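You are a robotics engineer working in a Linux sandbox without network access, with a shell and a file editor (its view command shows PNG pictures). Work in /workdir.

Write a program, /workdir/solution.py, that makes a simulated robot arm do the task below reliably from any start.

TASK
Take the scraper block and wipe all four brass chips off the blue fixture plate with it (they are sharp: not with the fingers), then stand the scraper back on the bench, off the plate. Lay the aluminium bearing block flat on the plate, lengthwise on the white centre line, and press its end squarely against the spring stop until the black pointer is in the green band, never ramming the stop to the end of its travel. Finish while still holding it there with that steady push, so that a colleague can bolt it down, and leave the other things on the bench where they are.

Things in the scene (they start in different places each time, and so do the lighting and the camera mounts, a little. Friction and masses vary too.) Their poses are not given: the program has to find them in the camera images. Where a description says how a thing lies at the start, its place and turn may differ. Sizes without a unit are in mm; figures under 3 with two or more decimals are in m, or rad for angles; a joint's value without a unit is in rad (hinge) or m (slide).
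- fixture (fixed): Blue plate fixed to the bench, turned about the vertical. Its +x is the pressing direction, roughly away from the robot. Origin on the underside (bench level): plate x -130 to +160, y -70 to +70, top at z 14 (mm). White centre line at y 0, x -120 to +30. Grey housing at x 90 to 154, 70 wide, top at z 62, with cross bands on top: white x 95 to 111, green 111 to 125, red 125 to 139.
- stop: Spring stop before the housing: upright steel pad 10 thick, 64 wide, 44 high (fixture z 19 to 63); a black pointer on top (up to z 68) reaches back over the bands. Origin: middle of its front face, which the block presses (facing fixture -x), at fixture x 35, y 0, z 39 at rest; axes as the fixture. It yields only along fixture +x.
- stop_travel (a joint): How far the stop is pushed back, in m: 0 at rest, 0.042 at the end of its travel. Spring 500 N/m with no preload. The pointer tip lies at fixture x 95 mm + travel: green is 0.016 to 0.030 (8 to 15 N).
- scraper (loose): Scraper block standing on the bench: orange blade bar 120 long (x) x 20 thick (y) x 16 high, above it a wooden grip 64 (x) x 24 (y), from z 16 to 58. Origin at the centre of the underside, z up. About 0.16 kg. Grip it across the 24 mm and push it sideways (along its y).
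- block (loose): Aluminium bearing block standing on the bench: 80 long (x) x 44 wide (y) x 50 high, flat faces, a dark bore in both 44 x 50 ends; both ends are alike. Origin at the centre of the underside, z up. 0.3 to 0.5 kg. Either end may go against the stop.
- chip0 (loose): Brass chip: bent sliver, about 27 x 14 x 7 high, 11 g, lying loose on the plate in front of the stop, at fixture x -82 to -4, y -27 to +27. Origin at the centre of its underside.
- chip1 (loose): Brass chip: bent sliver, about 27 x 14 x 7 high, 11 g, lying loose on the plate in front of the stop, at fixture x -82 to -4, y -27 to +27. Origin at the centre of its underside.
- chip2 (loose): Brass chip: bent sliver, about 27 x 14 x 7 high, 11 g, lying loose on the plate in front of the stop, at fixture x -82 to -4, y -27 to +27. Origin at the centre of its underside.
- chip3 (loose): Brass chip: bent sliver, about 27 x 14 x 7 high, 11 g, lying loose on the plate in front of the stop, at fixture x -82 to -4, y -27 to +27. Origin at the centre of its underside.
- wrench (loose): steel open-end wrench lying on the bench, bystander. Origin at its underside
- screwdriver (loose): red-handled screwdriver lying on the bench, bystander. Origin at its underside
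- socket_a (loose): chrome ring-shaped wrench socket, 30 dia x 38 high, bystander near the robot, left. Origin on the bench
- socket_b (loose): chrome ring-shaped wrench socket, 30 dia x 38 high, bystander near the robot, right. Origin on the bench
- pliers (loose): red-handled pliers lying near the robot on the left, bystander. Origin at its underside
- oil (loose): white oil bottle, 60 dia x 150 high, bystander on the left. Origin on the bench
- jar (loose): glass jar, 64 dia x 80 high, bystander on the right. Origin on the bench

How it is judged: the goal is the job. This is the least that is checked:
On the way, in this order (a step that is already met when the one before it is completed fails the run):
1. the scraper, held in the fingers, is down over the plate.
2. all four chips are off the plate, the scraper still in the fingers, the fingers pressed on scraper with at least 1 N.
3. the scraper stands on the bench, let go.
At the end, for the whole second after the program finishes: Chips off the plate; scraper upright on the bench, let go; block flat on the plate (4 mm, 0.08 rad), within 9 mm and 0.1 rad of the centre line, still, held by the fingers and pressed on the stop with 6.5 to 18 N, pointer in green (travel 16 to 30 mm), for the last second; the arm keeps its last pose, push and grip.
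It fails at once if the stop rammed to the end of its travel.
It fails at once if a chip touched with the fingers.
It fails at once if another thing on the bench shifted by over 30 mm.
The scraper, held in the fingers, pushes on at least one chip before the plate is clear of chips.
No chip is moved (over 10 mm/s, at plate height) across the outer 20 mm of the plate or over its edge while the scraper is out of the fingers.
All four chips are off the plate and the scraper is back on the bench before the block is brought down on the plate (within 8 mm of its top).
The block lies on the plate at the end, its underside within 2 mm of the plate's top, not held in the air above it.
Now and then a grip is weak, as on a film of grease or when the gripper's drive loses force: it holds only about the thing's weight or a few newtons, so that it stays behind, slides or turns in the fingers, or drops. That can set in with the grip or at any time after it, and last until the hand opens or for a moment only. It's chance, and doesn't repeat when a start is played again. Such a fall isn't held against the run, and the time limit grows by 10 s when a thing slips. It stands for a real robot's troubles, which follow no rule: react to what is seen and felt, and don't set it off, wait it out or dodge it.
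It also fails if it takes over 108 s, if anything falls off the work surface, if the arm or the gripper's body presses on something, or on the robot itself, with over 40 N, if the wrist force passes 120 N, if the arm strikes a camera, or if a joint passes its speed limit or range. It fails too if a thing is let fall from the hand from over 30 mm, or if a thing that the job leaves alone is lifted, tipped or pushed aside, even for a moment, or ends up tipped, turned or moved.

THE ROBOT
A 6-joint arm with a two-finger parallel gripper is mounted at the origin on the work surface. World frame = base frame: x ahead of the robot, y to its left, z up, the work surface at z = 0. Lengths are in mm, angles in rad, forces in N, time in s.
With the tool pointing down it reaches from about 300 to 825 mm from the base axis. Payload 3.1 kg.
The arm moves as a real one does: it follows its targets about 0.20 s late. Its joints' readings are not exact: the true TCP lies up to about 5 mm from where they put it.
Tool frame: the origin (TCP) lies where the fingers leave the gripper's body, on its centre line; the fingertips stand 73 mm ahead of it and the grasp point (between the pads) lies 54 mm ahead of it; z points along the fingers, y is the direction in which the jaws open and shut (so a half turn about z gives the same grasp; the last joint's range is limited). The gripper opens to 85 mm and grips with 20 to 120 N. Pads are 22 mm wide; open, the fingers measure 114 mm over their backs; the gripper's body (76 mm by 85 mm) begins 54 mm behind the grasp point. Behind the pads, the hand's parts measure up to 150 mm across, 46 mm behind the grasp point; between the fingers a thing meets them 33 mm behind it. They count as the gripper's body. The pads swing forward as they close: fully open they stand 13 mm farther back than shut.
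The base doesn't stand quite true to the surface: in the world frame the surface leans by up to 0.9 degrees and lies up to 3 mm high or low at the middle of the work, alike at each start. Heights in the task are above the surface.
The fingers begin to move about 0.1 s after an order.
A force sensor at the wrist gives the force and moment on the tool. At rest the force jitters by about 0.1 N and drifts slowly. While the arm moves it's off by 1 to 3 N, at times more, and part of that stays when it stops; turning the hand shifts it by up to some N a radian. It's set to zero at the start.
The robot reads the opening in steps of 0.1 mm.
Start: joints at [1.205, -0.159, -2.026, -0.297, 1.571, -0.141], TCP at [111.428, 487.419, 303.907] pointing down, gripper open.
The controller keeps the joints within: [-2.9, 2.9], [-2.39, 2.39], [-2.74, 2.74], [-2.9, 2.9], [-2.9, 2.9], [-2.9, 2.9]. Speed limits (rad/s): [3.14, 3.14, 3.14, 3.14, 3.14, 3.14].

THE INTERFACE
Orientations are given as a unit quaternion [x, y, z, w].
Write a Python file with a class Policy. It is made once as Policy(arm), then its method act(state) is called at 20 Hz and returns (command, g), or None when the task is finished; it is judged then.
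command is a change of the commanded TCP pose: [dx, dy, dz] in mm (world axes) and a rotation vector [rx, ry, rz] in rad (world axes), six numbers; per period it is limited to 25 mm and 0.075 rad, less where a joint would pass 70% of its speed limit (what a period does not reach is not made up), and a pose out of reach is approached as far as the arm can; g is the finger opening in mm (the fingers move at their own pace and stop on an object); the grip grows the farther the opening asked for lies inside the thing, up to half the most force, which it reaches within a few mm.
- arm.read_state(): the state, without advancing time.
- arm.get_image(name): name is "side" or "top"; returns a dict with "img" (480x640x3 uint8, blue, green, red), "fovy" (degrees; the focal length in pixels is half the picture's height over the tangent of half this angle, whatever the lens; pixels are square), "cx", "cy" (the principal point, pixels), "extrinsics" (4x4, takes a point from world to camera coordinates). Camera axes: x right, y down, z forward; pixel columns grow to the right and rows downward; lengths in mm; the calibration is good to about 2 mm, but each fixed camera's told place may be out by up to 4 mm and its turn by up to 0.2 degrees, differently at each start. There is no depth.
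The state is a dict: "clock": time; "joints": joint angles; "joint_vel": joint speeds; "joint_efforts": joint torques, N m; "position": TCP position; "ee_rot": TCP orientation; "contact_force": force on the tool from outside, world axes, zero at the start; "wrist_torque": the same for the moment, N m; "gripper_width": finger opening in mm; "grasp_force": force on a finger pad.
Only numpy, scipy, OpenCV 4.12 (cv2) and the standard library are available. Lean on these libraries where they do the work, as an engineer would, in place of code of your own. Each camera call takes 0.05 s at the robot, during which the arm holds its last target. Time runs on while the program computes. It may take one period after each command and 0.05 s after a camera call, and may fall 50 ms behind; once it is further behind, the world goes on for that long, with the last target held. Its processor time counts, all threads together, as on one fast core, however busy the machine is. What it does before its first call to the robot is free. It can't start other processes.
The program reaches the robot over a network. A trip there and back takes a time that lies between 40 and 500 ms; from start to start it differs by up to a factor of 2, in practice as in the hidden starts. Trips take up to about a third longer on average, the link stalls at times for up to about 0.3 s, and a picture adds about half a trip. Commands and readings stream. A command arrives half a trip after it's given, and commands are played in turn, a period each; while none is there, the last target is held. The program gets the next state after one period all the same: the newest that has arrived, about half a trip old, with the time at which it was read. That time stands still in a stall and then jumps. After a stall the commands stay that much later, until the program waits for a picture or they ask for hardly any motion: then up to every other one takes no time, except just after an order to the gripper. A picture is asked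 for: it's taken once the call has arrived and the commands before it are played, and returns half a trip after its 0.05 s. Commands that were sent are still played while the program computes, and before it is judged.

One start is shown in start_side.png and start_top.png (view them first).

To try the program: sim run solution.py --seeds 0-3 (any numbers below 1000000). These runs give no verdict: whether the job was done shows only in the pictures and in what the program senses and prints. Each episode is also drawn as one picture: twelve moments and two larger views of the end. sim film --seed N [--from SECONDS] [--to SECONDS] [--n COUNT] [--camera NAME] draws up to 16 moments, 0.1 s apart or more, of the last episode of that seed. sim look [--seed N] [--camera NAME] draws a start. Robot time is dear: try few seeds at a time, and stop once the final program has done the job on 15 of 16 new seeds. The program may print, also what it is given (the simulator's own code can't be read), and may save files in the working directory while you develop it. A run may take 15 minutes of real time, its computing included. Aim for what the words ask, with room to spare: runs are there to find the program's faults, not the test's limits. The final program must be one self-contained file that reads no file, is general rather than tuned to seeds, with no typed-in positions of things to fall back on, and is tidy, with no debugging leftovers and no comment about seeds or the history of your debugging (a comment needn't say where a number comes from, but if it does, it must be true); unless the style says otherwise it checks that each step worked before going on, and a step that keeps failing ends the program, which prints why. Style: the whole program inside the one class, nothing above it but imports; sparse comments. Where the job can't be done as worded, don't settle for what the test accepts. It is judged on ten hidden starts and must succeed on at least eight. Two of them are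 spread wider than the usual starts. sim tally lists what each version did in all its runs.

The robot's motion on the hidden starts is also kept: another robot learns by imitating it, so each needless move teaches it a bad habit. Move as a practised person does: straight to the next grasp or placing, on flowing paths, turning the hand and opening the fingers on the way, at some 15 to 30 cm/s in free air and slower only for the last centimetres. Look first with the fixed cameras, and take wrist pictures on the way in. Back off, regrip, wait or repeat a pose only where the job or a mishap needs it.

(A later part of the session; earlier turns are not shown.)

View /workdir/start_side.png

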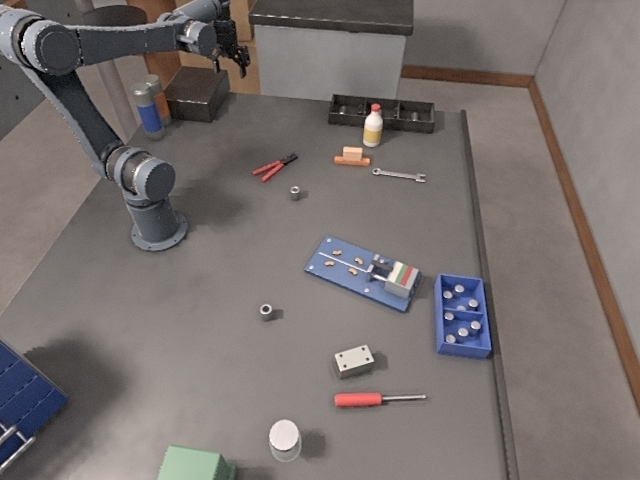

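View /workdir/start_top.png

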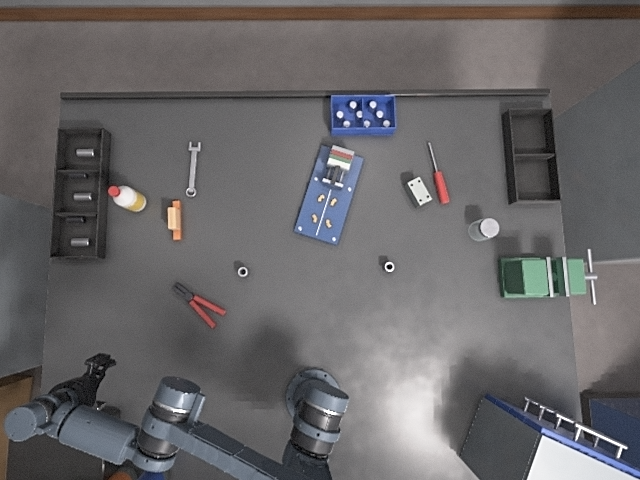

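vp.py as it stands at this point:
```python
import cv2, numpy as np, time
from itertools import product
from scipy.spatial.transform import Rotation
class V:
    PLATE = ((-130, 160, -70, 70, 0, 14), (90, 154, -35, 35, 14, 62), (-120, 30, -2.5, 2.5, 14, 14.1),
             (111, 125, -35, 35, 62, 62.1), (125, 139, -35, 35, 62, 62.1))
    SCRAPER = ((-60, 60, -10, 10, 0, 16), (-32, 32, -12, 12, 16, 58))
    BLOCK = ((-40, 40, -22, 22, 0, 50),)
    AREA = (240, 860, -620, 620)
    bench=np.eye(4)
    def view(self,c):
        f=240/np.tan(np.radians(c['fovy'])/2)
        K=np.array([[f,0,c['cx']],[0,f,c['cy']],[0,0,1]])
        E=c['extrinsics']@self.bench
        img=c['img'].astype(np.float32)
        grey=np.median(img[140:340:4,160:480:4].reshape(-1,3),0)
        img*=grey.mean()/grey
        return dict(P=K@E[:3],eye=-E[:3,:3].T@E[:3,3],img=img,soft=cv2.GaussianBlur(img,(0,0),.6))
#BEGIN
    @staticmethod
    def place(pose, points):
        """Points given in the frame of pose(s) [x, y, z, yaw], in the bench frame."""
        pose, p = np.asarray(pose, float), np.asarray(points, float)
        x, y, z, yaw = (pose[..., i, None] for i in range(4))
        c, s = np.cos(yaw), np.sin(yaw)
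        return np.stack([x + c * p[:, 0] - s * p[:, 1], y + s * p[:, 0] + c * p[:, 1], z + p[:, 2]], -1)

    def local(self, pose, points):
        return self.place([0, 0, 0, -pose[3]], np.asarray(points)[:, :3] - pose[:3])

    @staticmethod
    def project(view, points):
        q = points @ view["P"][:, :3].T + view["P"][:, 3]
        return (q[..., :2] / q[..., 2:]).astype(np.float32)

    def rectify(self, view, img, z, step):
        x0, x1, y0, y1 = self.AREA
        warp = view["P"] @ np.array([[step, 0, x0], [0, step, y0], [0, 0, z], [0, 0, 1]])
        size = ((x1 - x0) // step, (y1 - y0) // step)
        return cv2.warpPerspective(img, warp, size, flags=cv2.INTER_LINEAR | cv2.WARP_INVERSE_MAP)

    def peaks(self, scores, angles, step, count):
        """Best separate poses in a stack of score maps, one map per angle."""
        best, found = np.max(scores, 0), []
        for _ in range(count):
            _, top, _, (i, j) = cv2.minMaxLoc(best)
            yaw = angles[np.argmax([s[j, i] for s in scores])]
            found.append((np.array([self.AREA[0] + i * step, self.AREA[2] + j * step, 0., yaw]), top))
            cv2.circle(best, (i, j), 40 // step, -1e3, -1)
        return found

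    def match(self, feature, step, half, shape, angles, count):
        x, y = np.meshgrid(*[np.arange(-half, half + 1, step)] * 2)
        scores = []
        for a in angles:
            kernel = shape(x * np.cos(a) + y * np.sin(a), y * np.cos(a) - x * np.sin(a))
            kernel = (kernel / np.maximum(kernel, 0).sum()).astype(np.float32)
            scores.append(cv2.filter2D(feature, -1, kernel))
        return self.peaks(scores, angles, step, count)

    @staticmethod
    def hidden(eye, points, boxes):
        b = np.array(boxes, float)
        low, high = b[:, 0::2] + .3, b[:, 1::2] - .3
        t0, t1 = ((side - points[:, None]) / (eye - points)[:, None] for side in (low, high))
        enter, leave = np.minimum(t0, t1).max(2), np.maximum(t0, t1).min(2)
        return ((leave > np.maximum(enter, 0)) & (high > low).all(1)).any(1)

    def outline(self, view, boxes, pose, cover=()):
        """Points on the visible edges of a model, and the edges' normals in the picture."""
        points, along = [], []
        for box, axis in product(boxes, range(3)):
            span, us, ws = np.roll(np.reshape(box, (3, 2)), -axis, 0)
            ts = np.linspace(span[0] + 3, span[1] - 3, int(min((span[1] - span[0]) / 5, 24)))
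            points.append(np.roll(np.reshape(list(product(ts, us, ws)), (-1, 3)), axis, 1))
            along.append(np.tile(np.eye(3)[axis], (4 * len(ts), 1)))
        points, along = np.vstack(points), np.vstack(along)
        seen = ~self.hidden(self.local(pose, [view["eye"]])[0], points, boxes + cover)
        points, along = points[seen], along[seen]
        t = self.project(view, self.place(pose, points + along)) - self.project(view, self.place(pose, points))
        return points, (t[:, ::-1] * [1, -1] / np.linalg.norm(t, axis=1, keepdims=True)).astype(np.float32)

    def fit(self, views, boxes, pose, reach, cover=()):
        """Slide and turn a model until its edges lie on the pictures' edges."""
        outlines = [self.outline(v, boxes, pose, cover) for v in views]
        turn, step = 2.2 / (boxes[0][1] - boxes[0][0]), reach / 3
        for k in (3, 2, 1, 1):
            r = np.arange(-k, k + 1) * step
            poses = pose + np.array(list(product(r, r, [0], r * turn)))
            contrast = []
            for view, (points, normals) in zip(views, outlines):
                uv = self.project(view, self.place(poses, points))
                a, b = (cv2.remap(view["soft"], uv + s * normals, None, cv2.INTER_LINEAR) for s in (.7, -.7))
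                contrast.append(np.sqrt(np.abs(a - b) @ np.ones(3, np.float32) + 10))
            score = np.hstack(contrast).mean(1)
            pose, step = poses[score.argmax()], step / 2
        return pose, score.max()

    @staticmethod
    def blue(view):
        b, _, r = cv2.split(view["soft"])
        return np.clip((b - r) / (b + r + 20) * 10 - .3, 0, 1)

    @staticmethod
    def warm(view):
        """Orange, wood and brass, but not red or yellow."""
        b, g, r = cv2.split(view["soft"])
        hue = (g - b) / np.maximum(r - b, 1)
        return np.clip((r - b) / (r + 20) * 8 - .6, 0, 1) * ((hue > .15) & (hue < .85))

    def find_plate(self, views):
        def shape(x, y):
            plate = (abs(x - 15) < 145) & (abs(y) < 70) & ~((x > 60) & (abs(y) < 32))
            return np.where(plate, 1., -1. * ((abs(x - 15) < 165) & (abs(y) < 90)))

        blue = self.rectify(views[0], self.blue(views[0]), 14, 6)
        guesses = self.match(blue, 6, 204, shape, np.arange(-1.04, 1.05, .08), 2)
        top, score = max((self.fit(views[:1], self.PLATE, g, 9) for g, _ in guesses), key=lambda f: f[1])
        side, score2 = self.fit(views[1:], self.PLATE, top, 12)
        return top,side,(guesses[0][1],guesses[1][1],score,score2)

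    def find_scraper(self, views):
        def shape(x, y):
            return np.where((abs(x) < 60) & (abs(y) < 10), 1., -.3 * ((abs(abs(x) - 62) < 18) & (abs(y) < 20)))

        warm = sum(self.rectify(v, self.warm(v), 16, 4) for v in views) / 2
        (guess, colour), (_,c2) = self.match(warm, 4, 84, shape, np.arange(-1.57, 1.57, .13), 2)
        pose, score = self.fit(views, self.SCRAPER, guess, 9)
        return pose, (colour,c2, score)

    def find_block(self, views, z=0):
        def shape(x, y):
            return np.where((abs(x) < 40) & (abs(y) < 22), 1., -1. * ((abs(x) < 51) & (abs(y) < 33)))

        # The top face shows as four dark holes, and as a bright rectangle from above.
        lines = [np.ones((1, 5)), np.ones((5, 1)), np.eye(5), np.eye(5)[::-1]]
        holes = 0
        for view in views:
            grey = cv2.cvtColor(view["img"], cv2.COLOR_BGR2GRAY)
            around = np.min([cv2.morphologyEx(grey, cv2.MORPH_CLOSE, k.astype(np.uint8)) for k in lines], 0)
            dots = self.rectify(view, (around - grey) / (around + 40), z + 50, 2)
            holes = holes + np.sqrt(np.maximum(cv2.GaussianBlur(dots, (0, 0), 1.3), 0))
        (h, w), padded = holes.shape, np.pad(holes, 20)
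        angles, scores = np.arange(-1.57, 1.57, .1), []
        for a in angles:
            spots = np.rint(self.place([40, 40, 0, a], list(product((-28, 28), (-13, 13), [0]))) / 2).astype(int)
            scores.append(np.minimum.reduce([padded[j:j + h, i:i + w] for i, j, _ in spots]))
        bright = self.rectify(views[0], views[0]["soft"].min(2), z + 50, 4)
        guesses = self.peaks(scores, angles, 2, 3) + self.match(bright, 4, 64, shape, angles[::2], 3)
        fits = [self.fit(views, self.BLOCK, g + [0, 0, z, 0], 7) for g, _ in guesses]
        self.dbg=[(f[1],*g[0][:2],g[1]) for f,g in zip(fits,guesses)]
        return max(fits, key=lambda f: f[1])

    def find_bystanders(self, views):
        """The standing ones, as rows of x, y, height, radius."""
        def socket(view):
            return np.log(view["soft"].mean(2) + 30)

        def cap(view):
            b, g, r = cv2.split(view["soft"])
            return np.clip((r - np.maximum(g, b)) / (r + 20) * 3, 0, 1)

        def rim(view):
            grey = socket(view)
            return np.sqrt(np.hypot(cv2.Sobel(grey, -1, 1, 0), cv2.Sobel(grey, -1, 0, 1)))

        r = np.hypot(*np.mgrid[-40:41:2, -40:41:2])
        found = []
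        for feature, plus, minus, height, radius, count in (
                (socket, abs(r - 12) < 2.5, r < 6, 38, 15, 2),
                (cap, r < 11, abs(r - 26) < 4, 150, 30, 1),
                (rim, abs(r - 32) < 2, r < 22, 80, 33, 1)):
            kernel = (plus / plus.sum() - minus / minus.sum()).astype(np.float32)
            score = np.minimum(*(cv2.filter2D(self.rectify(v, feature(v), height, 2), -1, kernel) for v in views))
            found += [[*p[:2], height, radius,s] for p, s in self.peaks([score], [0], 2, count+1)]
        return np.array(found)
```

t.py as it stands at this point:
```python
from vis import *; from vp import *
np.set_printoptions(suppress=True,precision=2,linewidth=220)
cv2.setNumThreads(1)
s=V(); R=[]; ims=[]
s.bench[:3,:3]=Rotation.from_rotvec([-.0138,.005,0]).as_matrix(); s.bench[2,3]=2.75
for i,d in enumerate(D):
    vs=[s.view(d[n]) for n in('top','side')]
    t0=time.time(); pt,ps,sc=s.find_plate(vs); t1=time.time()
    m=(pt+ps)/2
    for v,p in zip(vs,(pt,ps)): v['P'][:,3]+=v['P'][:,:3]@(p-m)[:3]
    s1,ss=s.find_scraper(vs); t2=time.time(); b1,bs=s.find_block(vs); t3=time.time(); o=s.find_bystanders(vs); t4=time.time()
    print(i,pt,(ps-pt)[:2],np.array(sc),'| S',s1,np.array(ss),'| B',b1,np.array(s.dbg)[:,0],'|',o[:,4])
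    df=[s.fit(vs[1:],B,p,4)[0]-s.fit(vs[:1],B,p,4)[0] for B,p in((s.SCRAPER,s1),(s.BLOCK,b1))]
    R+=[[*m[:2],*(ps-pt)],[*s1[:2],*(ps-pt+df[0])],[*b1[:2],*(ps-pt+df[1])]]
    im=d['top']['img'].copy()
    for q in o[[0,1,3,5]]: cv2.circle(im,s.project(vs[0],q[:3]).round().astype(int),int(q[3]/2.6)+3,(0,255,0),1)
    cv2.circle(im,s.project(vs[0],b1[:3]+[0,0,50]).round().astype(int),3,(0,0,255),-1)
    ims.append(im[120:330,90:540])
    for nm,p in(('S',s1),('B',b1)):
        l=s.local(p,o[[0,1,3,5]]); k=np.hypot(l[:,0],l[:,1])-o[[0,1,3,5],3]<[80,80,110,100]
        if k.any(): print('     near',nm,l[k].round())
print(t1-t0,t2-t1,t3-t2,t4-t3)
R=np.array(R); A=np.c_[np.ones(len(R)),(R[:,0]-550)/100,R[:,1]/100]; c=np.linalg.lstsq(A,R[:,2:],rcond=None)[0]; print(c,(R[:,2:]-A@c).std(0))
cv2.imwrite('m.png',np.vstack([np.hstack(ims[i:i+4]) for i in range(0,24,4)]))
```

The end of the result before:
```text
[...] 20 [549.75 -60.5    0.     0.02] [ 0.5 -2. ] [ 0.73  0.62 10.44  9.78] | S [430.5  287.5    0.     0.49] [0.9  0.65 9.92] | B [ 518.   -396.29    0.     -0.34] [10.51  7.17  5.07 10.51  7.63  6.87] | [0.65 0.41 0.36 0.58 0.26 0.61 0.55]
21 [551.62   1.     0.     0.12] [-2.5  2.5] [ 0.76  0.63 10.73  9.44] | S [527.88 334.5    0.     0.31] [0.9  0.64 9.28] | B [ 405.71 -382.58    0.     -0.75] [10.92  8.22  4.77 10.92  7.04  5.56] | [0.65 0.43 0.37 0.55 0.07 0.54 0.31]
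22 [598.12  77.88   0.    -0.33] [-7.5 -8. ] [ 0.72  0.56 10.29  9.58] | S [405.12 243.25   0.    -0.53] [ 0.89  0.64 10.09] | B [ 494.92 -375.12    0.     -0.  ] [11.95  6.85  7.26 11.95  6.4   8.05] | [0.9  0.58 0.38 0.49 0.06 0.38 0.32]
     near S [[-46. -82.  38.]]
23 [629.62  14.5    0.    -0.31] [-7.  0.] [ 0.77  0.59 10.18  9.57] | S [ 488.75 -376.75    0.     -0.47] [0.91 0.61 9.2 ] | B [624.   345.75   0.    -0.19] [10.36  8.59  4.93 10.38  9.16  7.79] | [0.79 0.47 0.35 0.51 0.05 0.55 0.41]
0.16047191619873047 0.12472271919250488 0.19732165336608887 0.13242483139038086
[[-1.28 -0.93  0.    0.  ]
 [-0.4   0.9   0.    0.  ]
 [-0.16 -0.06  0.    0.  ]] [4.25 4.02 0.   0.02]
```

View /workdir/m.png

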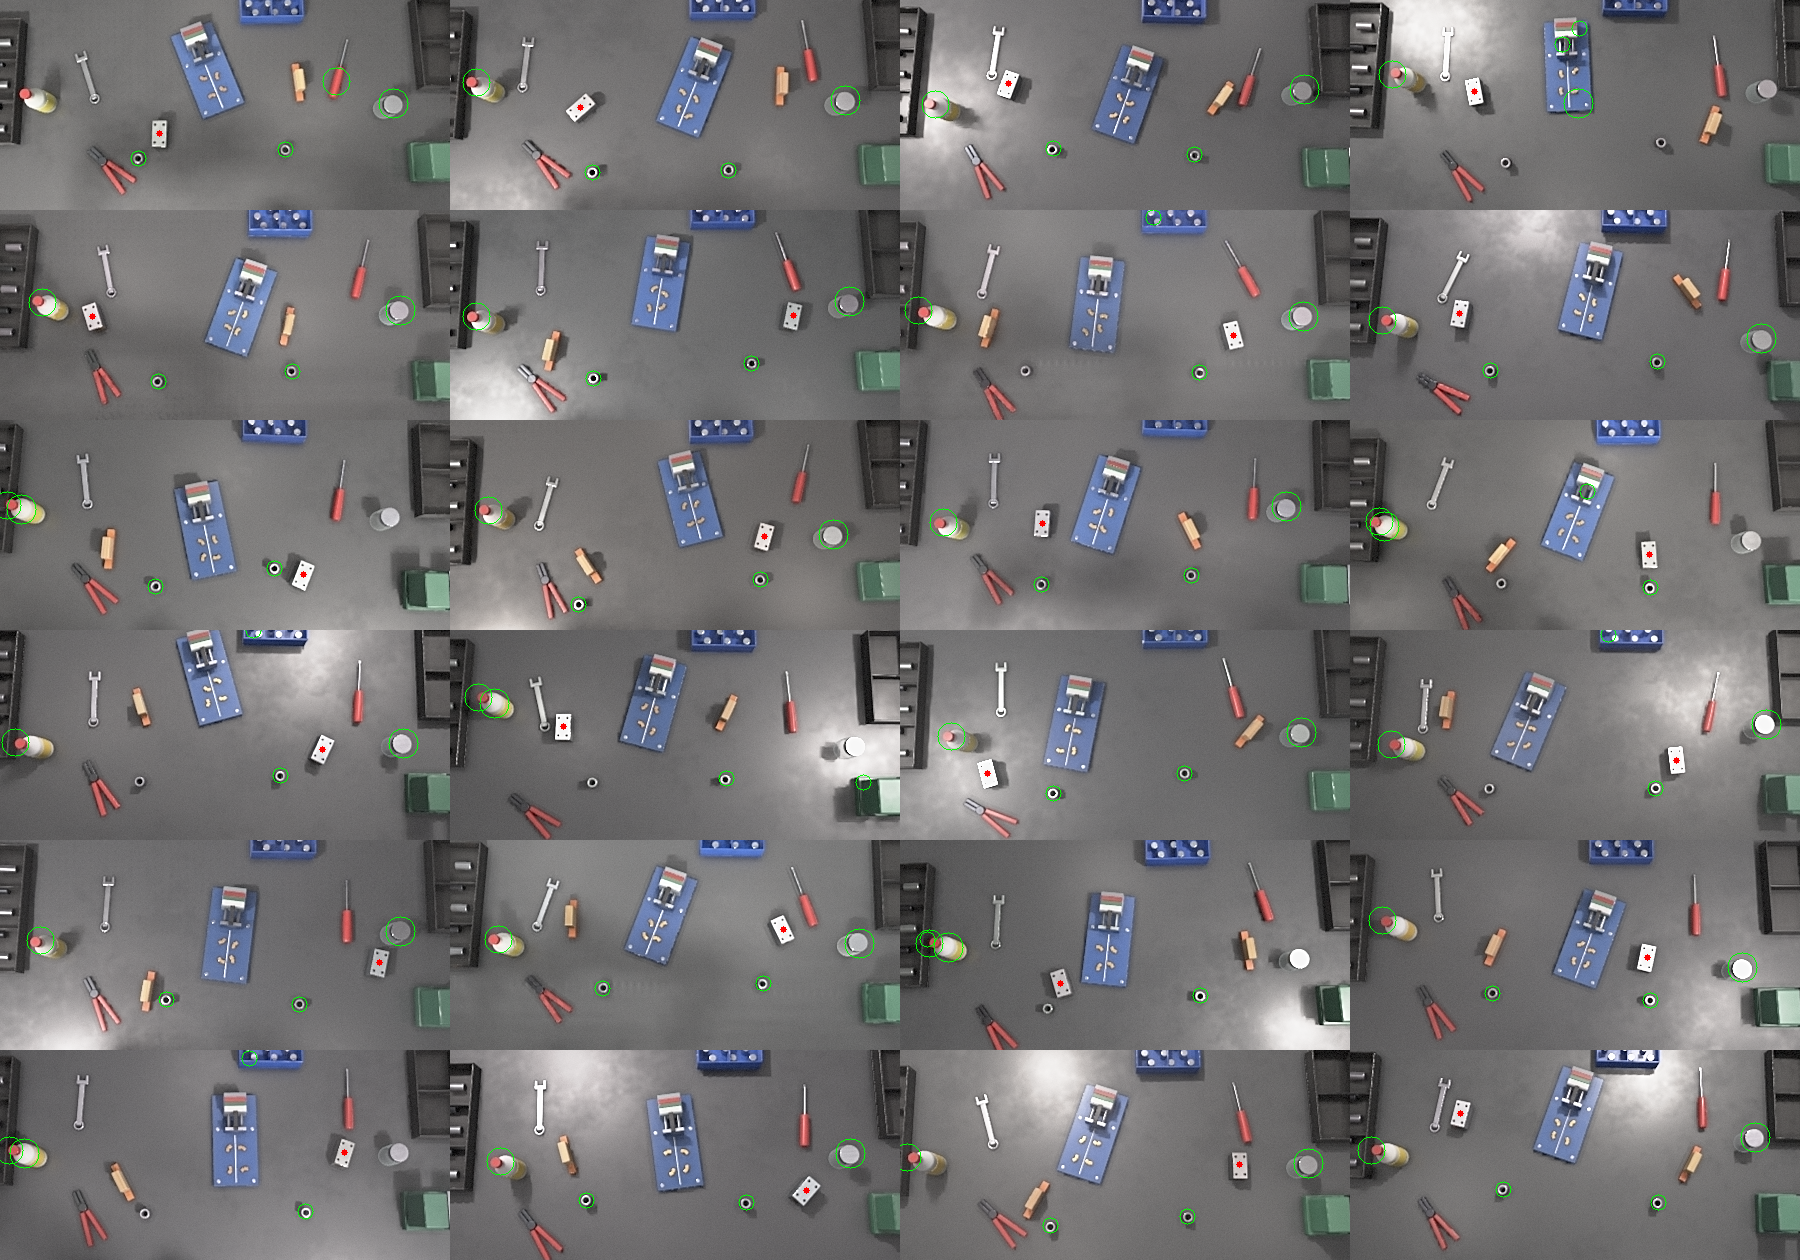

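```bash
cd /workdir; python3 - <<'E'
s=open('vp.py').read()
a=s.index("        top, score = max((self.fit(views[:1]"); b=s.index("    def find_scraper")
s=s[:a]+'''        top, score = max((self.fit_plate(views[0], g) for g, _ in guesses), key=lambda f: f[1])
        side, score2 = self.fit_plate(views[1], top)
        return top,side,(guesses[0][1],guesses[1][1],score,score2)

    def fit_plate(self, view, guess):
        pose, _ = self.fit([view], self.PLATE, guess, 12)
        # The bands repeat every 14 mm: their colours settle which edge is which.
        shifts = np.c_[self.place(pose, [(x, 0, 0) for x in range(-24, 25, 2)]), np.full(25, pose[3])]
        uv = self.project(view, self.place(shifts, list(product((114, 118, 122, 128, 132, 136), (-20, 0, 20), [62]))))
        redness = cv2.remap(view["soft"], uv, None, cv2.INTER_LINEAR) @ [0, -1, 1]
        return self.fit([view], self.PLATE, shifts[(redness @ np.repeat([-1, 1], 9)).argmax()], 4)

'''+s[b:]
a=s.index("    def find_bystanders")
s=s[:a]+'''    def find_bystanders(self, views):
        """Likely sockets (bright ring, dark hole) and bottles (red cap): rows of x, y, height, radius."""
        r = np.hypot(*np.mgrid[-30:31:2, -30:31:2])

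        def spot(view, img, z, plus, minus):
            kernel = (plus / plus.sum() - minus / minus.sum()).astype(np.float32)
            return cv2.filter2D(self.rectify(view, img, z, 2), -1, kernel)

        rings, caps = [], []
        for view in views:
            b, g, red = cv2.split(view["soft"])
            rings.append(spot(view, np.log(g + 30), 38, abs(r - 12) < 2.5, r < 6))
            caps.append(spot(view, np.clip((red - np.maximum(g, b)) / (red + 20) * 3, 0, 1), 143, r < 11, abs(r - 26) < 4))
        sockets = self.peaks([rings[0] + np.minimum(*rings)], [0], 2, 4)
        bottles = self.peaks([np.minimum(*caps)], [0], 2, 2)
        return np.array([[*p[:2], 38, 15,s] for p, s in sockets] + [[*p[:2], 150, 30,s] for p, s in bottles])
'''
open('vp.py','w').write(s)
s=open('t.py').read()
s=s.replace("o[[0,1,3,5]]","o").replace("o[[0,1,3,5],3]<[80,80,110,100]","o[:,3]<100").replace("np.array(s.dbg)[:,0],","")
s=s.replace("cv2.imwrite","""R=R.reshape(-1,3,6); print(R[:,0].mean(0),R[:,0].std(0)); Q=(R-R.mean(1,keepdims=True)).reshape(-1,6); A=Q[:,:2]/100; c=np.linalg.lstsq(A,Q[:,2:],rcond=None)[0]; print(c,(Q[:,2:]-A@c).std(0))
cv2.imwrite""")
open('t.py','w').write(s)
E
python3 t.py
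```

View /workdir/m.png

```text
0 [633.19  43.08   0.     0.36] [ 4.46 -9.86] [ 0.74  0.64 10.79  9.96] | S [ 599.38 -245.25    0.      0.09] [ 0.91  0.66 10.86] | B [440.88 188.     0.    -0.02] | [1.71 1.66 0.84 0.69 0.51 0.46]
     near S [[-44. -79. 150.]]
     near B [[-76.  65.  38.]]
1 [574.79 -74.74   0.    -0.39] [-5.52 -1.07] [ 0.76  0.64 11.14  9.27] | S [ 585.88 -348.25    0.     -0.07] [ 0.9   0.63 10.32] | B [513.42 263.12   0.    -0.84] | [2.45 2.2  0.93 0.77 0.57 0.4 ]
     near S [[ 38. -53. 150.]]
2 [556.6  -22.53   0.    -0.33] [-4.4  2.8] [ 0.74  0.61 10.95  8.73] | S [ 561.38 -321.      0.     -0.6 ] [ 0.9   0.64 10.62] | B [582.87 343.12   0.    -0.31] | [2.1  1.52 0.81 0.71 0.54 0.49]
     near S [[ -8. -48. 150.]]
3 [621.89  35.52   0.     0.07] [-0.16 -0.63] [ 0.77  0.64 10.99  9.92] | S [ 457.12 -411.25    0.     -0.36] [ 0.9   0.61 10.15] | B [539.46 318.88   0.     0.25] | [1.94 1.51 0.9  0.84 0.58 0.06]
4 [547.41 -46.01   0.    -0.34] [-0.22  0.32] [ 0.76  0.63 11.02  9.25] | S [ 500.38 -195.62    0.     -0.23] [ 0.91  0.63 10.27] | B [516.29 409.75   0.     0.37] | [1.59 1.5  0.65 0.59 0.52 0.05]
     near B [[-43.   0.  38.]
 [ 65. 100. 150.]
 [  9.  57. 150.]]
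5 [608.53  28.51   0.    -0.17] [0.36 1.51] [ 0.75  0.65 10.65  9.54] | S [412.38 362.12   0.    -0.19] [ 0.91  0.61 10.54] | B [ 506.58 -374.      0.     -0.25] | [2.53 2.51 0.96 0.93 0.6  0.07]
     near S [[ 26. 119. 150.]]
6 [552.74  68.52   0.    -0.1 ] [2.17 3.  ] [ 0.76  0.63 10.27  9.95] | S [488.38 399.62   0.    -0.24] [0.89 0.66 9.6 ] | B [ 470.88 -344.      0.      0.24] | [1.41 1.1  0.67 0.64 0.48 0.14]
     near S [[-22.  63. 150.]]
7 [592.05 -37.24   0.    -0.22] [-1.95  2.43] [ 0.78  0.64 10.69  9.9 ] | S [ 608.62 -341.      0.      0.63] [0.91 0.61 9.33] | B [513.75 356.29   0.    -0.14] | [2.02 1.59 0.83 0.77 0.54 0.34]
     near S [[-63. -42. 150.]]
8 [496.96  33.89   0.     0.23] [-1.95 -4.12] [ 0.77  0.63 10.37  9.  ] | S [441.12 326.62   0.    -0.02] [ 0.9   0.66 10.62] | B [ 375.12 -263.17    0.     -0.37] | [2.07 1.58 0.8  0.73 0.52 0.07]
     near B [[-15.  86.  38.]]
9 [608.22 -66.11   0.     0.22] [-8.28  0.39] [ 0.74  0.62 10.18  8.9 ] | S [409.75 259.75   0.     0.59] [ 0.9   0.6  10.88] | B [ 483.42 -284.29    0.     -0.32] | [2.22 1.99 0.83 0.73 0.64 0.36]
     near S [[ -4. 112.  38.]
 [-50. -17. 150.]]
10 [559.25  43.89   0.    -0.28] [-2.83  7.67] [ 0.74  0.64 10.69  8.88] | S [ 492.38 -222.62    0.      0.48] [ 0.89  0.6  10.04] | B [499.12 235.42   0.    -0.03] | [1.65 1.43 0.68 0.63 0.6  0.04]
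11 [561.94  -2.71   0.    -0.37] [3.31 2.41] [ 0.75  0.63 10.98  9.07] | S [435.25 237.62   0.    -0.67] [ 0.89  0.7  10.54] | B [ 429.42 -221.13    0.      0.03] | [2.04 1.41 0.7  0.67 0.53 0.06]
     near S [[-65. -61.  38.]
 [-31. -34. 150.]]
     near B [[-101.    2.   38.]]
12 [679.5   34.49   0.     0.29] [ 0.41 -6.4 ] [ 0.75  0.61 10.94  9.76] | S [590.   244.62   0.     0.34] [ 0.89  0.65 10.66] | B [ 464.29 -313.71    0.     -0.45] | [2.05 1.57 0.95 0.79 0.51 0.05]
13 [617.38  54.32   0.    -0.26] [-6.83  2.5 ] [ 0.75  0.61 10.81  9.34] | S [ 599.12 -179.      0.     -0.45] [ 0.89  0.65 10.66] | B [540.58 323.71   0.     0.02] | [1.79 1.27 0.83 0.67 0.49 0.04]
     near B [[ 22. 124. 150.]]
14 [548.77 155.71   0.    -0.19] [-6.96  0.22] [ 0.73  0.61 10.1   8.98] | S [ 528.25 -399.25    0.     -0.73] [0.91 0.63 9.83] | B [400.88 408.     0.     0.3 ] | [2.09 1.9  0.7  0.6  0.64 0.04]
     near B [[117.  41. 150.]
 [ 72.   5. 150.]]
15 [547.07 159.79   0.    -0.36] [-1.37 -2.62] [0.71 0.57 9.84 8.93] | S [590.12 409.62   0.     0.01] [0.89 0.73 8.57] | B [ 436.   -301.71    0.      0.12] | [1.85 1.1  0.72 0.72 0.54 0.03]
     near S [[-94. -37. 150.]]
     near B [[-78.  72.  38.]]
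16 [533.63  -0.54   0.    -0.1 ] [ 2.68 -5.29] [ 0.74  0.62 10.63  9.38] | S [370.12 240.     0.    -0.13] [ 0.9   0.61 10.6 ] | B [ 466.33 -454.92    0.     -0.21] | [2.11 2.   0.79 0.69 0.62 0.29]
     near S [[-18. -61.  38.]
 [-45. -38. 150.]]
     near B [[48. -5. 38.]]
17 [588.94  55.82   0.    -0.33] [-1.05  5.16] [ 0.74  0.61 10.86  9.57] | S [583.88 335.88   0.     0.03] [0.89 0.69 9.16] | B [ 555.42 -321.17    0.      0.45] | [1.75 1.54 0.71 0.67 0.51 0.09]
18 [545.18  52.75   0.    -0.13] [ 1.18 -0.09] [ 0.75  0.63 10.27  9.4 ] | S [ 513.75 -381.5     0.      0.09] [ 0.91  0.63 10.29] | B [420.29 196.87   0.     0.28] | [2.16 1.29 0.8  0.73 0.44 0.16]
     near S [[ 58. -46. 150.]]
     near B [[-62.  59.  38.]]
19 [546.19 -61.02   0.    -0.35] [-1.67 -3.83] [ 0.75  0.62 10.5   9.12] | S [529.25 229.38   0.    -0.38] [0.89 0.68 9.78] | B [ 491.71 -238.87    0.     -0.25] | [2.17 1.49 0.66 0.61 0.55 0.05]
20 [549.83 -60.61   0.     0.02] [ 0.17 -2.04] [ 0.73  0.62 10.45  9.79] | S [430.5  287.5    0.     0.49] [0.9  0.65 9.91] | B [ 518.   -396.29    0.     -0.33] | [1.52 1.4  0.9  0.76 0.52 0.34]
     near S [[-78. -21. 150.]]
21 [551.5    0.84   0.     0.12] [-2.15  2.76] [ 0.76  0.63 10.73  9.46] | S [527.88 334.5    0.     0.31] [0.9  0.64 9.27] | B [ 405.71 -382.58    0.     -0.76] | [1.85 1.71 0.77 0.75 0.56 0.06]
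22 [598.18  77.98   0.    -0.33] [-7.56 -7.84] [ 0.72  0.56 10.29  9.59] | S [404.75 243.25   0.    -0.52] [ 0.89  0.64 10.09] | B [ 494.92 -375.12    0.     -0.01] | [1.82 1.52 0.8  0.78 0.48 0.1 ]
     near S [[-48. -82.  38.]
 [  0. -34. 150.]]
23 [629.37  14.54   0.    -0.31] [-6.5  -0.17] [ 0.77  0.59 10.19  9.58] | S [ 488.38 -376.75    0.     -0.46] [0.91 0.61 9.26] | B [624.29 345.75   0.    -0.19] | [2.19 1.59 0.93 0.92 0.48 0.06]
0.22720980644226074 0.10686397552490234 0.18583106994628906 0.07636904716491699
[[-1.74 -0.98  0.    0.  ]
 [-0.68  0.77  0.    0.  ]
 [-0.13 -0.1   0.   -0.  ]] [3.51 4.1  0.   0.02]
[576.12  20.07  -1.86  -0.53   0.    -0.  ] [39.94 60.91  3.54  4.06  0.    0.01]
[[-0.18  0.6   0.    0.  ]
 [-0.11 -0.18  0.   -0.  ]] [0.92 1.16 0.   0.01]
```

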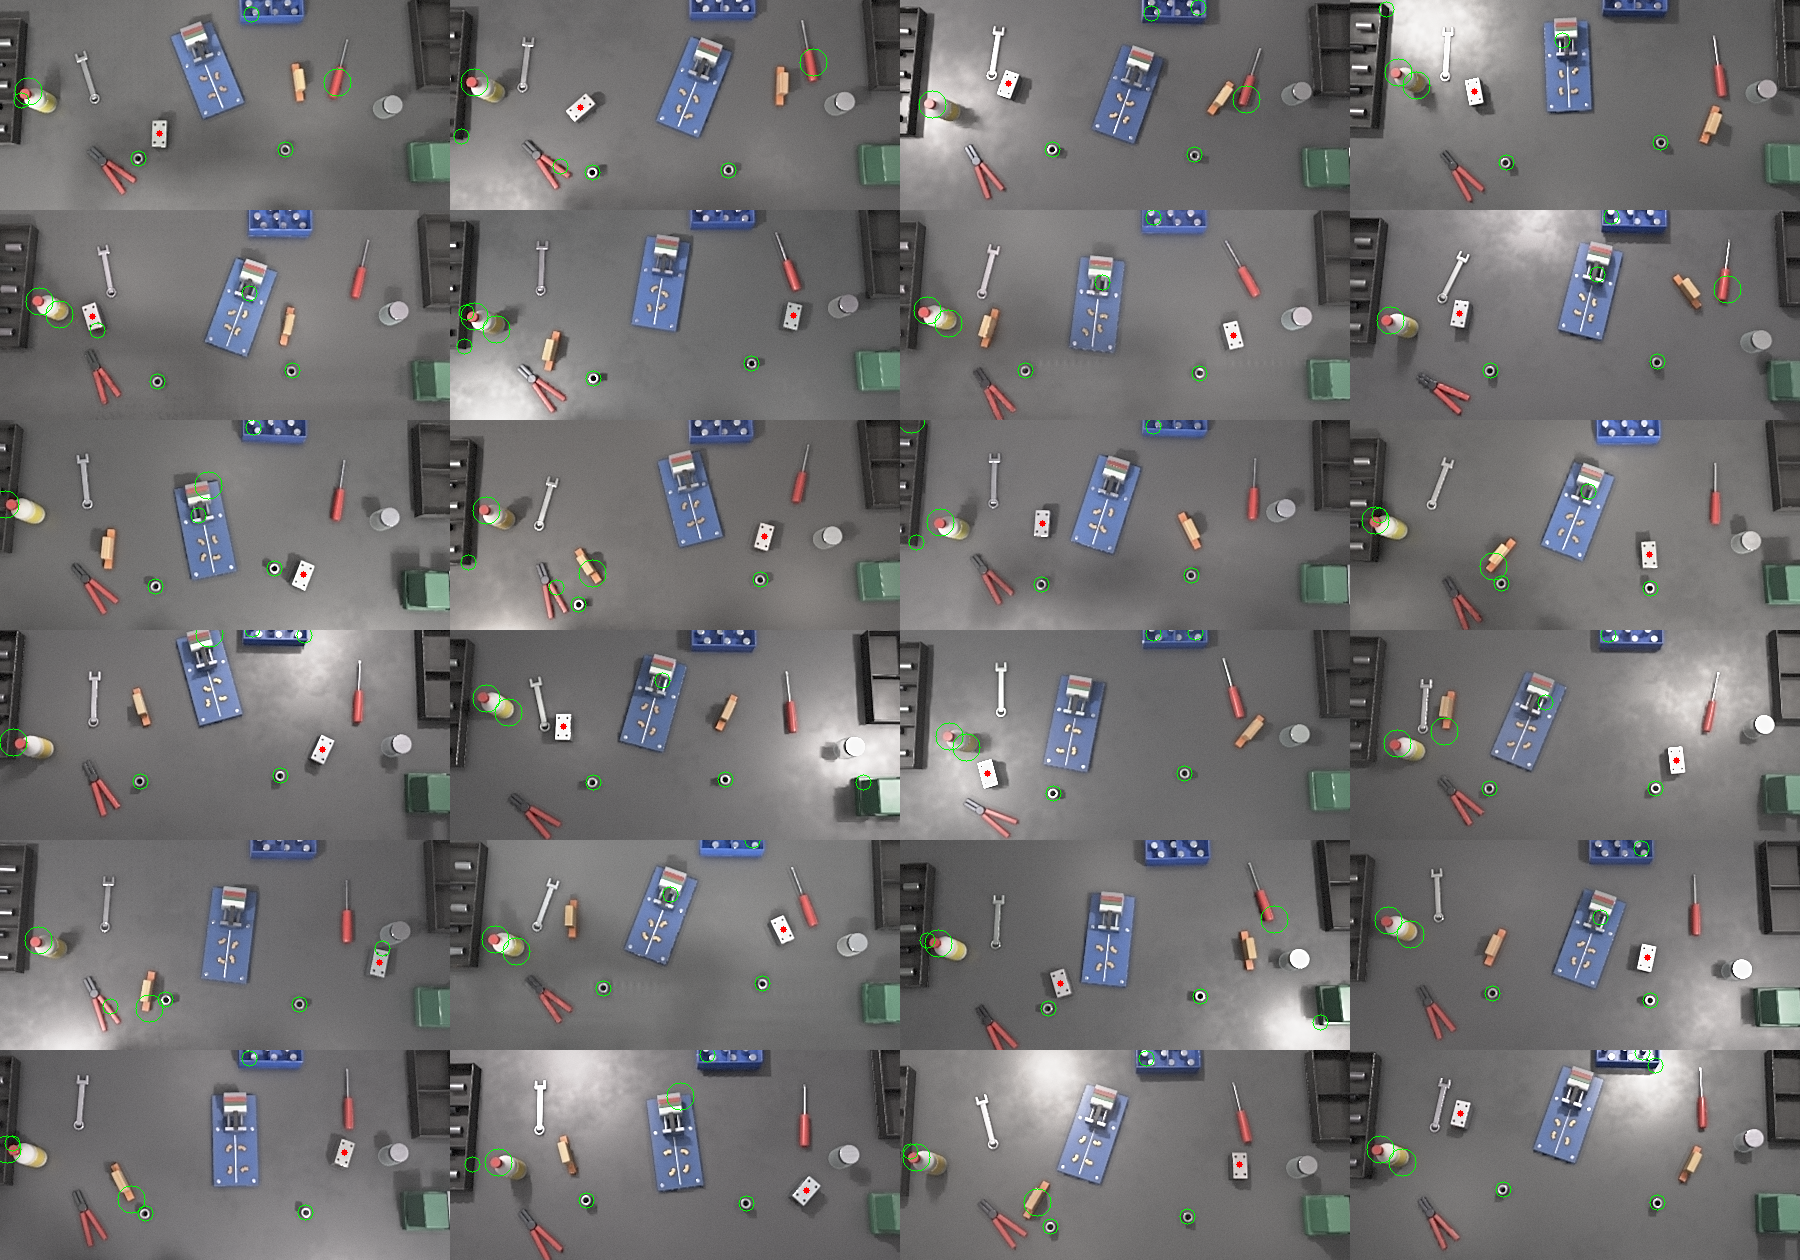

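```bash
cd /workdir; cat > head.py <<'E'
from itertools import product

import cv2
import numpy as np
from scipy.spatial.transform import Rotation


class Policy:
    """Wipes the plate with the scraper, then presses the block against the spring stop.

    All poses are [x, y, z, yaw] in the bench frame; the hand's pose is that of its grasp point.
    """

    class Mishap(Exception):
        """The thing in hand has to be found and taken again."""

    class Failure(Exception):
        """The job cannot go on."""

    # Models: boxes (x0, x1, y0, y1, z0, z1) in the thing's own frame.
    PLATE = ((-130, 160, -70, 70, 0, 14), (90, 154, -35, 35, 14, 62), (-120, 30, -2.5, 2.5, 14, 14.1),
             (111, 125, -35, 35, 62, 62.1), (125, 139, -35, 35, 62, 62.1))
    SCRAPER = ((-60, 60, -10, 10, 0, 16), (-32, 32, -12, 12, 16, 58))
    BLOCK = ((-40, 40, -22, 22, 0, 50),)
    PLATE_TOP, STOP_X, TRAVEL = 14, 35, 23
    AREA = (240, 860, -620, 620)

    # The bench's lean and height in the robot's frame, calibrated by touch.
    BENCH_LEAN, BENCH_Z = (-.0138, .0062, 0), .3
    START_TCP = (111.428, 487.419, 303.907)
    GRASP_AHEAD = 54
    PERIOD, ACCELERATION = .05, 700
    FREE, CARRY, WIPE, SLOW = 290, 200, 140, 35
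    CARRY_Z = 48
    TRIES = 4

    def __init__(self, arm):
        cv2.setNumThreads(1)
        self.arm = arm
        self.lean = Rotation.from_rotvec(self.BENCH_LEAN)
        self.bench = np.eye(4)
        self.bench[:3, :3], self.bench[2, 3] = self.lean.as_matrix(), self.BENCH_Z
        self.camera_shift = {"top": np.zeros(3), "side": np.zeros(3)}
        self.sense(arm.read_state())
        self.target = self.hand.copy()
        self.sent = np.array(self.START_TCP), Rotation.from_euler("xz", [np.pi, self.hand[3]])
        self.tilt, self.opening = 0., 85.
        self.held_width = None
        self.steps = self.job()

    def act(self, state):
        self.sense(state)
        try:
            next(self.steps)
        except StopIteration:
            return None
        except self.Failure as why:
            print("Stopped:", why)
            return None
        turn = self.lean * Rotation.from_euler("xyz", [np.pi, self.tilt, self.target[3]])
        tcp = (self.bench @ [*self.target[:3], 1])[:3] - turn.apply([0, 0, self.GRASP_AHEAD])
        command = np.r_[tcp - self.sent[0], (turn * self.sent[1].inv()).as_rotvec()]
        self.sent = tcp, turn
        return command, self.opening

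    def sense(self, state):
        turn = Rotation.from_quat(state["ee_rot"])
        point = state["position"] + turn.apply([0, 0, self.GRASP_AHEAD]) - self.bench[:3, 3]
        jaw = (self.lean.inv() * turn).apply([0, -1, 0])
        self.hand = np.r_[self.lean.inv().apply(point), np.arctan2(-jaw[0], jaw[1])]
        self.force = self.lean.inv().apply(state["contact_force"])
        self.width, self.grip = state["gripper_width"], state["grasp_force"]

    # ---- The job

    def job(self):
        views = self.survey()
        home = self.find_scraper(views)
        self.bystanders = self.find_bystanders(views)
        chips = self.find_chips(views)
        yield from self.pick(home, 24, 44)
        block = self.find_block(views)
        side = np.sign(self.local(self.plate, [home])[0, 1])
        yield from self.wipe(chips, side, home)
        views = self.look("top", "side")
        print('chips left', len(self.find_chips(views)), 'home', home, self.hand, self.fit(views, self.SCRAPER, home, 7, self.hand_cover()))
        yield from self.release()
        yield from self.pick(block, 44, 38)
        yield from self.press()

    def wipe(self, chips, towards, home):
        lane = np.clip((chips[:, 0].min() + chips[:, 0].max()) / 2, -45, -35)
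        start = towards * ((towards * chips[:, 1]).min() - 24)
        print('lane', lane, start, chips.min(0), chips.max(0))
        yield from self.set_down(self.on_plate(lane, start, self.PLATE_TOP), self.lift(), *self.gate(lane, self.thing()))
        z = self.hand[2] - self.hold[2] + .6
        yield from self.set_down(
            home,
            (self.on_plate(lane, start, z), self.SLOW, 0),
            (self.on_plate(lane, 88 * towards, z), self.WIPE, 10),
            (self.on_plate(lane, 115 * towards, self.CARRY_Z), self.CARRY, 20))

    def press(self):
        x = self.STOP_X - 40 - 14
        yield from self.set_down(self.on_plate(x, 0, self.PLATE_TOP), self.lift(), *self.gate(x, self.thing()))
        z = self.hand[2] - self.hold[2]
        self.target[2] = self.hand[2]
        yield
        seen, score = self.fit(self.look("side"), self.BLOCK, self.on_plate(x, 0, self.PLATE_TOP), 9, self.hand_cover())
        print('block seen', self.local(self.plate, [seen])[0] - [x, 0, 0], seen[3] - self.plate[3], score, 'world', seen - self.on_plate(x, 0, 14))
        self.hold = self.local(np.r_[seen[:2], z, self.plate[3]], [self.target])[0]
        yield from self.carry((self.on_plate(x + 10, 0, z), self.SLOW, 4), (self.on_plate(self.STOP_X - 40 + self.TRAVEL, 0, z), self.SLOW, 0))
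        yield from self.wait(1)
        seen, score = self.fit(self.look("top", "side")[1:], self.BLOCK, self.on_plate(18, 0, self.PLATE_TOP), 9, self.hand_cover())
        print('block end', self.local(self.plate, [seen])[0] - [18, 0, 0], seen[3] - self.plate[3], score, self.place([0, 0, 0, -self.plate[3]], [self.force]))

    # ---- Handling

    def on_plate(self, x, y, z):
        return np.r_[self.place(self.plate, [(x, y, z)])[0], self.plate[3]]

    def thing(self):
        """Where the held thing is meant to be now."""
        return np.r_[self.place(self.target, [-self.hold])[0], self.target[3]]

    def lift(self):
        return np.r_[self.thing()[:2], self.CARRY_Z, self.target[3]], self.CARRY, 12

    def gate(self, lane, pose):
        """The waypoint beside the plate that keeps a carried thing clear of the stop."""
        y = self.local(self.plate, [pose])[0, 1]
        return [(self.on_plate(lane, np.clip(y, -105, 105), self.CARRY_Z), self.CARRY, 55)]

    def hand_cover(self):
        x, y, z = self.hold
        return tuple((x - dx, x + dx, y - dy, y + dy, z + z0, z + z1) for dx, dy, z0, z1 in (
            (17, self.width / 2 + 17, -22, 22), (26, 75, 22, 60), (44, 50, 50, 300)))

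    def clearance(self, hand, opening):
        """Least gap between the lowered hand and the standing bystanders."""
        x, y, _ = np.abs(self.local(hand, self.bystanders)).T
        height, radius = self.bystanders[:, 2:].T
        gaps = [np.where(height > hand[2] + z, np.hypot(np.maximum(x - dx, 0), np.maximum(y - dy, 0)) - radius, 99)
                for dx, dy, z in ((12, opening / 2 + 15, -25), (20, 75, 20), (40, 45, 45))]
        return np.min(gaps)

    def pick(self, pose, width, height):
        opening = width + 22
        holds = [np.array([x, 0., height]) for x in range(-18, 19, 3)]
        hands = [np.r_[self.place(pose, [h])[0], pose[3]] for h in holds]
        best = np.argmax([min(self.clearance(p, opening), 20) - .1 * abs(h[0]) for p, h in zip(hands, holds)])
        self.hold, grasp = holds[best], hands[best]
        print('pick', pose, self.hold, self.clearance(grasp, opening))
        over = max(115, pose[2] + 105)
        legs = [(np.r_[self.target[:2], over, self.target[3]], self.FREE, 35)] if self.target[2] < over else []
        legs += [(np.r_[grasp[:2], over, grasp[3]], self.FREE, 38), (grasp + [0, 0, 6, 0], self.CARRY, 0), (grasp, self.SLOW, 0)]
        for _ in self.follow(*legs):
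            if self.target[2] > 90:
                self.opening = opening
            yield
        yield from self.wait(.15)
        self.opening = width - 8
        for _ in self.wait(2):
            yield
            if self.grip > 15:
                break
        self.hold[2] = self.hand[2] - pose[2]
        self.held_width = width
        print('gripped', self.hold, self.width, self.grip)

    def release(self):
        self.opening, self.held_width = self.held_width + 18, None
        self.target[2] = self.hand[2]
        yield from self.wait(.25)

    def carry(self, *legs):
        """Follow waypoints given for the held thing."""
        yield from self.follow(*[(np.r_[self.place(p, [self.hold])[0], p[3]], v, r) for p, v, r in legs])

    def set_down(self, pose, *legs):
        yield from self.carry(*legs, (np.r_[pose[:2], self.CARRY_Z, pose[3]], self.CARRY, 20),
                              (pose + [0, 0, 5, 0], self.CARRY, 0), (pose - [0, 0, .2, 0], 20, 0))
        free = self.force[2]
        for i in range(80):
            if self.force[2] - free > 3:
                break
            if i > 14:
                self.target[2] -= .12
            yield
        print('touch', i, self.hand[2] - self.hold[2] - pose[2], self.force[2], free, self.grip, self.width)

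    # ---- Motion

    def wait(self, seconds):
        for _ in range(round(seconds / self.PERIOD)):
            yield

    def follow(self, *legs):
        """Move the hand through legs (pose, speed, corner radius), from rest to rest."""
        scale = np.array([1, 1, 1, 250])
        corners = [self.target * scale] + [pose * scale for pose, _, _ in legs]
        lengths = np.maximum(np.linalg.norm(np.diff(corners, axis=0), axis=1), 1e-6)
        points, limits = [corners[0]], [0]
        for i, (_, speed, radius) in enumerate(legs):
            a, b = corners[i:i + 2]
            enter = leave = b
            if i + 1 < len(legs):
                cut = min(radius, lengths[i] / 2, lengths[i + 1] / 2)
                enter, leave = b + (a - b) * cut / lengths[i], b + (corners[i + 2] - b) * cut / lengths[i + 1]
            for p, q, r in ((points[-1], (points[-1] + enter) / 2, enter), (enter, b, leave)):
                span = np.linalg.norm(q - p) + np.linalg.norm(r - q)
                if span > .01:
                    t = np.linspace(0, 1, int(span) + 3)[1:, None]
                    points += list((1 - t) ** 2 * p + 2 * t * (1 - t) * q + t ** 2 * r)
                    limits += [speed] * len(t)
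        points, v = np.array(points), np.array(limits, float)
        ds = np.linalg.norm(np.diff(points, axis=0), axis=1)
        bend = np.linalg.norm(np.diff(np.diff(points, axis=0) / ds[:, None], axis=0), axis=1) / ds[1:]
        v[1:-1], v[-1] = np.minimum(v[1:-1], np.sqrt(self.ACCELERATION / (bend + 1e-9))), 0
        gain = 2 * self.ACCELERATION * np.r_[0, np.cumsum(ds)]
        v = np.sqrt(np.maximum(np.minimum(np.minimum.accumulate(v ** 2 - gain) + gain,
                                          np.minimum.accumulate((v ** 2 + gain)[::-1])[::-1] - gain), 0))
        times = np.r_[0, np.cumsum(2 * ds / (v[1:] + v[:-1]))]
        for t in np.arange(self.PERIOD, times[-1] + self.PERIOD, self.PERIOD):
            self.target = np.array([np.interp(t, times, column) for column in points.T]) / scale
            yield

    # ---- Seeing

    def look(self, *names):
        views = []
        for name in names:
            shot = self.arm.get_image(name)
            img = shot["img"].astype(np.float32)
            bench_colour = np.median(img[140:340:4, 160:480:4].reshape(-1, 3), 0)
            img *= bench_colour.mean() / bench_colour
            f = len(img) / 2 / np.tan(np.radians(shot["fovy"]) / 2)
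            lens = np.array([[f, 0, shot["cx"]], [0, f, shot["cy"]], [0, 0, 1]])
            mount = (shot["extrinsics"] @ self.bench)[:3]
            mount[:, 3] += mount[:, :3] @ self.camera_shift[name]
            views.append({"P": lens @ mount, "eye": -mount[:, :3].T @ mount[:, 3], "img": img,
                          "soft": cv2.GaussianBlur(img, (0, 0), .6)})
        return views

    def survey(self):
        """Find the plate, and shift both cameras so that they agree on it."""
        views = self.look("top", "side")
        top, side, _ = self.find_plate(views)
        self.plate = (top + side) / 2
        for name, view, seen in zip(("top", "side"), views, (top, side)):
            self.camera_shift[name] = (seen - self.plate)[:3]
            view["P"][:, 3] += view["P"][:, :3] @ self.camera_shift[name]
        return views

    def find_chips(self, views):
        """Points of the plate, in its frame, where a camera sees brass and none sees blue."""
        grid = np.array(list(product(range(-128, 159, 2), range(-68, 69, 2), [self.PLATE_TOP + 4])))
        brass, blue = [], []
        for view in views:
            uv = self.project(view, self.place(self.plate, grid))[None]
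            brass.append(cv2.remap(self.warm(view), uv, None, cv2.INTER_LINEAR)[0])
            blue.append(cv2.remap(self.blue(view), uv, None, cv2.INTER_LINEAR)[0])
        return grid[(np.max(brass, 0) > .3) & (np.max(blue, 0) < .5) & (grid[:, 0] < 30), :2]

E
cat > mk.py <<'E'
s=open('vp.py').read().split('#BEGIN\n')[1]
s=s.replace("return pose, (colour,c2, score)","return pose").replace("        self.dbg=[(f[1],*g[0][:2],g[1]) for f,g in zip(fits,guesses)]\n","").replace("return max(fits, key=lambda f: f[1])","return max(fits, key=lambda f: f[1])[0]")
s=s.replace("[0], 2, 4)","[0], 2, 2)").replace("[np.minimum(*caps)], [0], 2, 2)","[np.minimum(*caps)], [0], 2, 1)").replace("15,s]","15]").replace("30,s]","30]")
open('solution.py','w').write(open('head.py').read()+s)
E
python3 mk.py
cat > wrap.txt <<'E'

import pickle, os
np.set_printoptions(suppress=True, precision=2, linewidth=200)
Base = Policy
class Spy:
    def __init__(s, arm, ims, log): s.arm, s.ims, s.log = arm, ims, log
    def read_state(s): return s.arm.read_state()
    def get_image(s, n):
        d = s.arm.get_image(n); s.ims.append((len(s.log), n, d)); return d
class Policy(Base):
    def __init__(s, arm):
        s.ims, s.log = [], []
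        super().__init__(Spy(arm, s.ims, s.log))
    def act(s, st):
        r = None
        try:
            r = super().act(st)
            s.log.append(np.r_[st['clock'], s.target, s.hand, s.force, s.opening, s.width, s.grip, st['wrist_torque']])
            return r
        finally:
            if r is None:
                f = '/workdir/log/r%d_%d.pkl' % tuple(np.abs(s.ims[0][2]['extrinsics'][:2, 3] * 10))
                pickle.dump((np.array(s.log), s.ims, {k: v for k, v in s.__dict__.items() if k in ('plate', 'camera_shift', 'hold', 'bystanders')}), open(f, 'wb')); print(f)
E
cat > run.sh <<'E'
cat solution.py wrap.txt > dev.py; sim run dev.py --seeds $1
E
sh run.sh 0-1
```

```text
seed 0: ran (29.62 s, 0.31 s of it while the program computed)
  peaks (forces smoothed over 0.04 s; joint_speed as a share of its limit): {'wrist_N': 23.61, 'joint_speed': 0.27}
  printed:
    pick [ 586.25 -347.88    0.     -0.07] [ 0.  0. 44.] 99.0
    gripped [ 0.    0.   44.68] 23.139999999999997 59.70234274864197
    lane -45.0 54.0 [-84 -22] [-16  30]
    touch 25 0.01909120781266438 1.3357317493790892 -1.9311388626252726 59.97013449668884 23.27
    touch 30 -0.23887882455589704 1.767082610249531 -1.7719933766484433 63.3928656578064 23.139999999999997
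    chips left 0 home [ 586.25 -347.88    0.     -0.07] [ 586.6  -348.13   44.45   -0.07] (array([ 588.  , -345.83,    0.  ,   -0.14]), np.float32(6.566904))
    pick [513.71 264.83   0.    -0.84] [ 0.  0. 38.] 99.0
    gripped [ 0.    0.   39.32] 43.03 64.40901160240173
    touch 24 0.12202446945811829 -1.1095137165670832 -4.599745830938599 64.42269444465637 43.03
    block seen [ 0.63 -7.45 14.  ] 0.33000000000000007 9.011642 world [-2.25 -7.12  0.    0.33]
    block end [-11.42   7.07  14.  ] 0.09281250000000002 9.14979 [[-7.99 -9.37 17.31]]
    /workdir/log/r105_4903.pkl
seed 1: ran (26.8 s, 0.28 s of it while the program computed)
  peaks (forces smoothed over 0.04 s; joint_speed as a share of its limit): {'wrist_N': 53.31, 'joint_speed': 0.23}
  printed:
    pick [ 599.75 -244.88    0.      0.09] [18.  0. 44.] 11.390394146243842
    gripped [18.    0.   44.36] 23.27 57.90915012359619
    lane -42.0 46.0 [-74 -26] [-10  22]
    touch 79 -7.042501796175301 0.30333049785366073 -0.6566110020899367 0.0 15.989999999999997
    touch 1 31.874858601942876 47.5128968501213 42.343715362687085 24.078789952327497 15.989999999999997
    chips left 36 home [ 599.75 -244.88    0.      0.09] [ 631.7  -250.55   76.23    0.08] (array([ 609.96, -246.33,    0.  ,    0.27]), np.float32(6.1201468))
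    pick [440.58 189.67   0.    -0.03] [ 0.  0. 38.] 51.34106119579674
    gripped [ 0.    0.   32.22] 43.28999999999999 58.24770748615265
    touch 1 6.8707042380598935 21.130862731373462 9.364263813772371 66.19486927986145 43.28999999999999
    block seen [ 9.18  4.16 14.  ] 0.05156250000000001 8.343619 world [7.12 7.12 0.   0.05]
    block end [ 2.32 -7.68 14.  ] -0.23718750000000002 8.928635 [[-17.32   2.81  21.89]]
    /workdir/log/r90_4886.pkl
seed 0 drawn, picture: /workdir/pics/film_27_0.png
seed 1 drawn, picture: /workdir/pics/film_27_1.png
2 run
```

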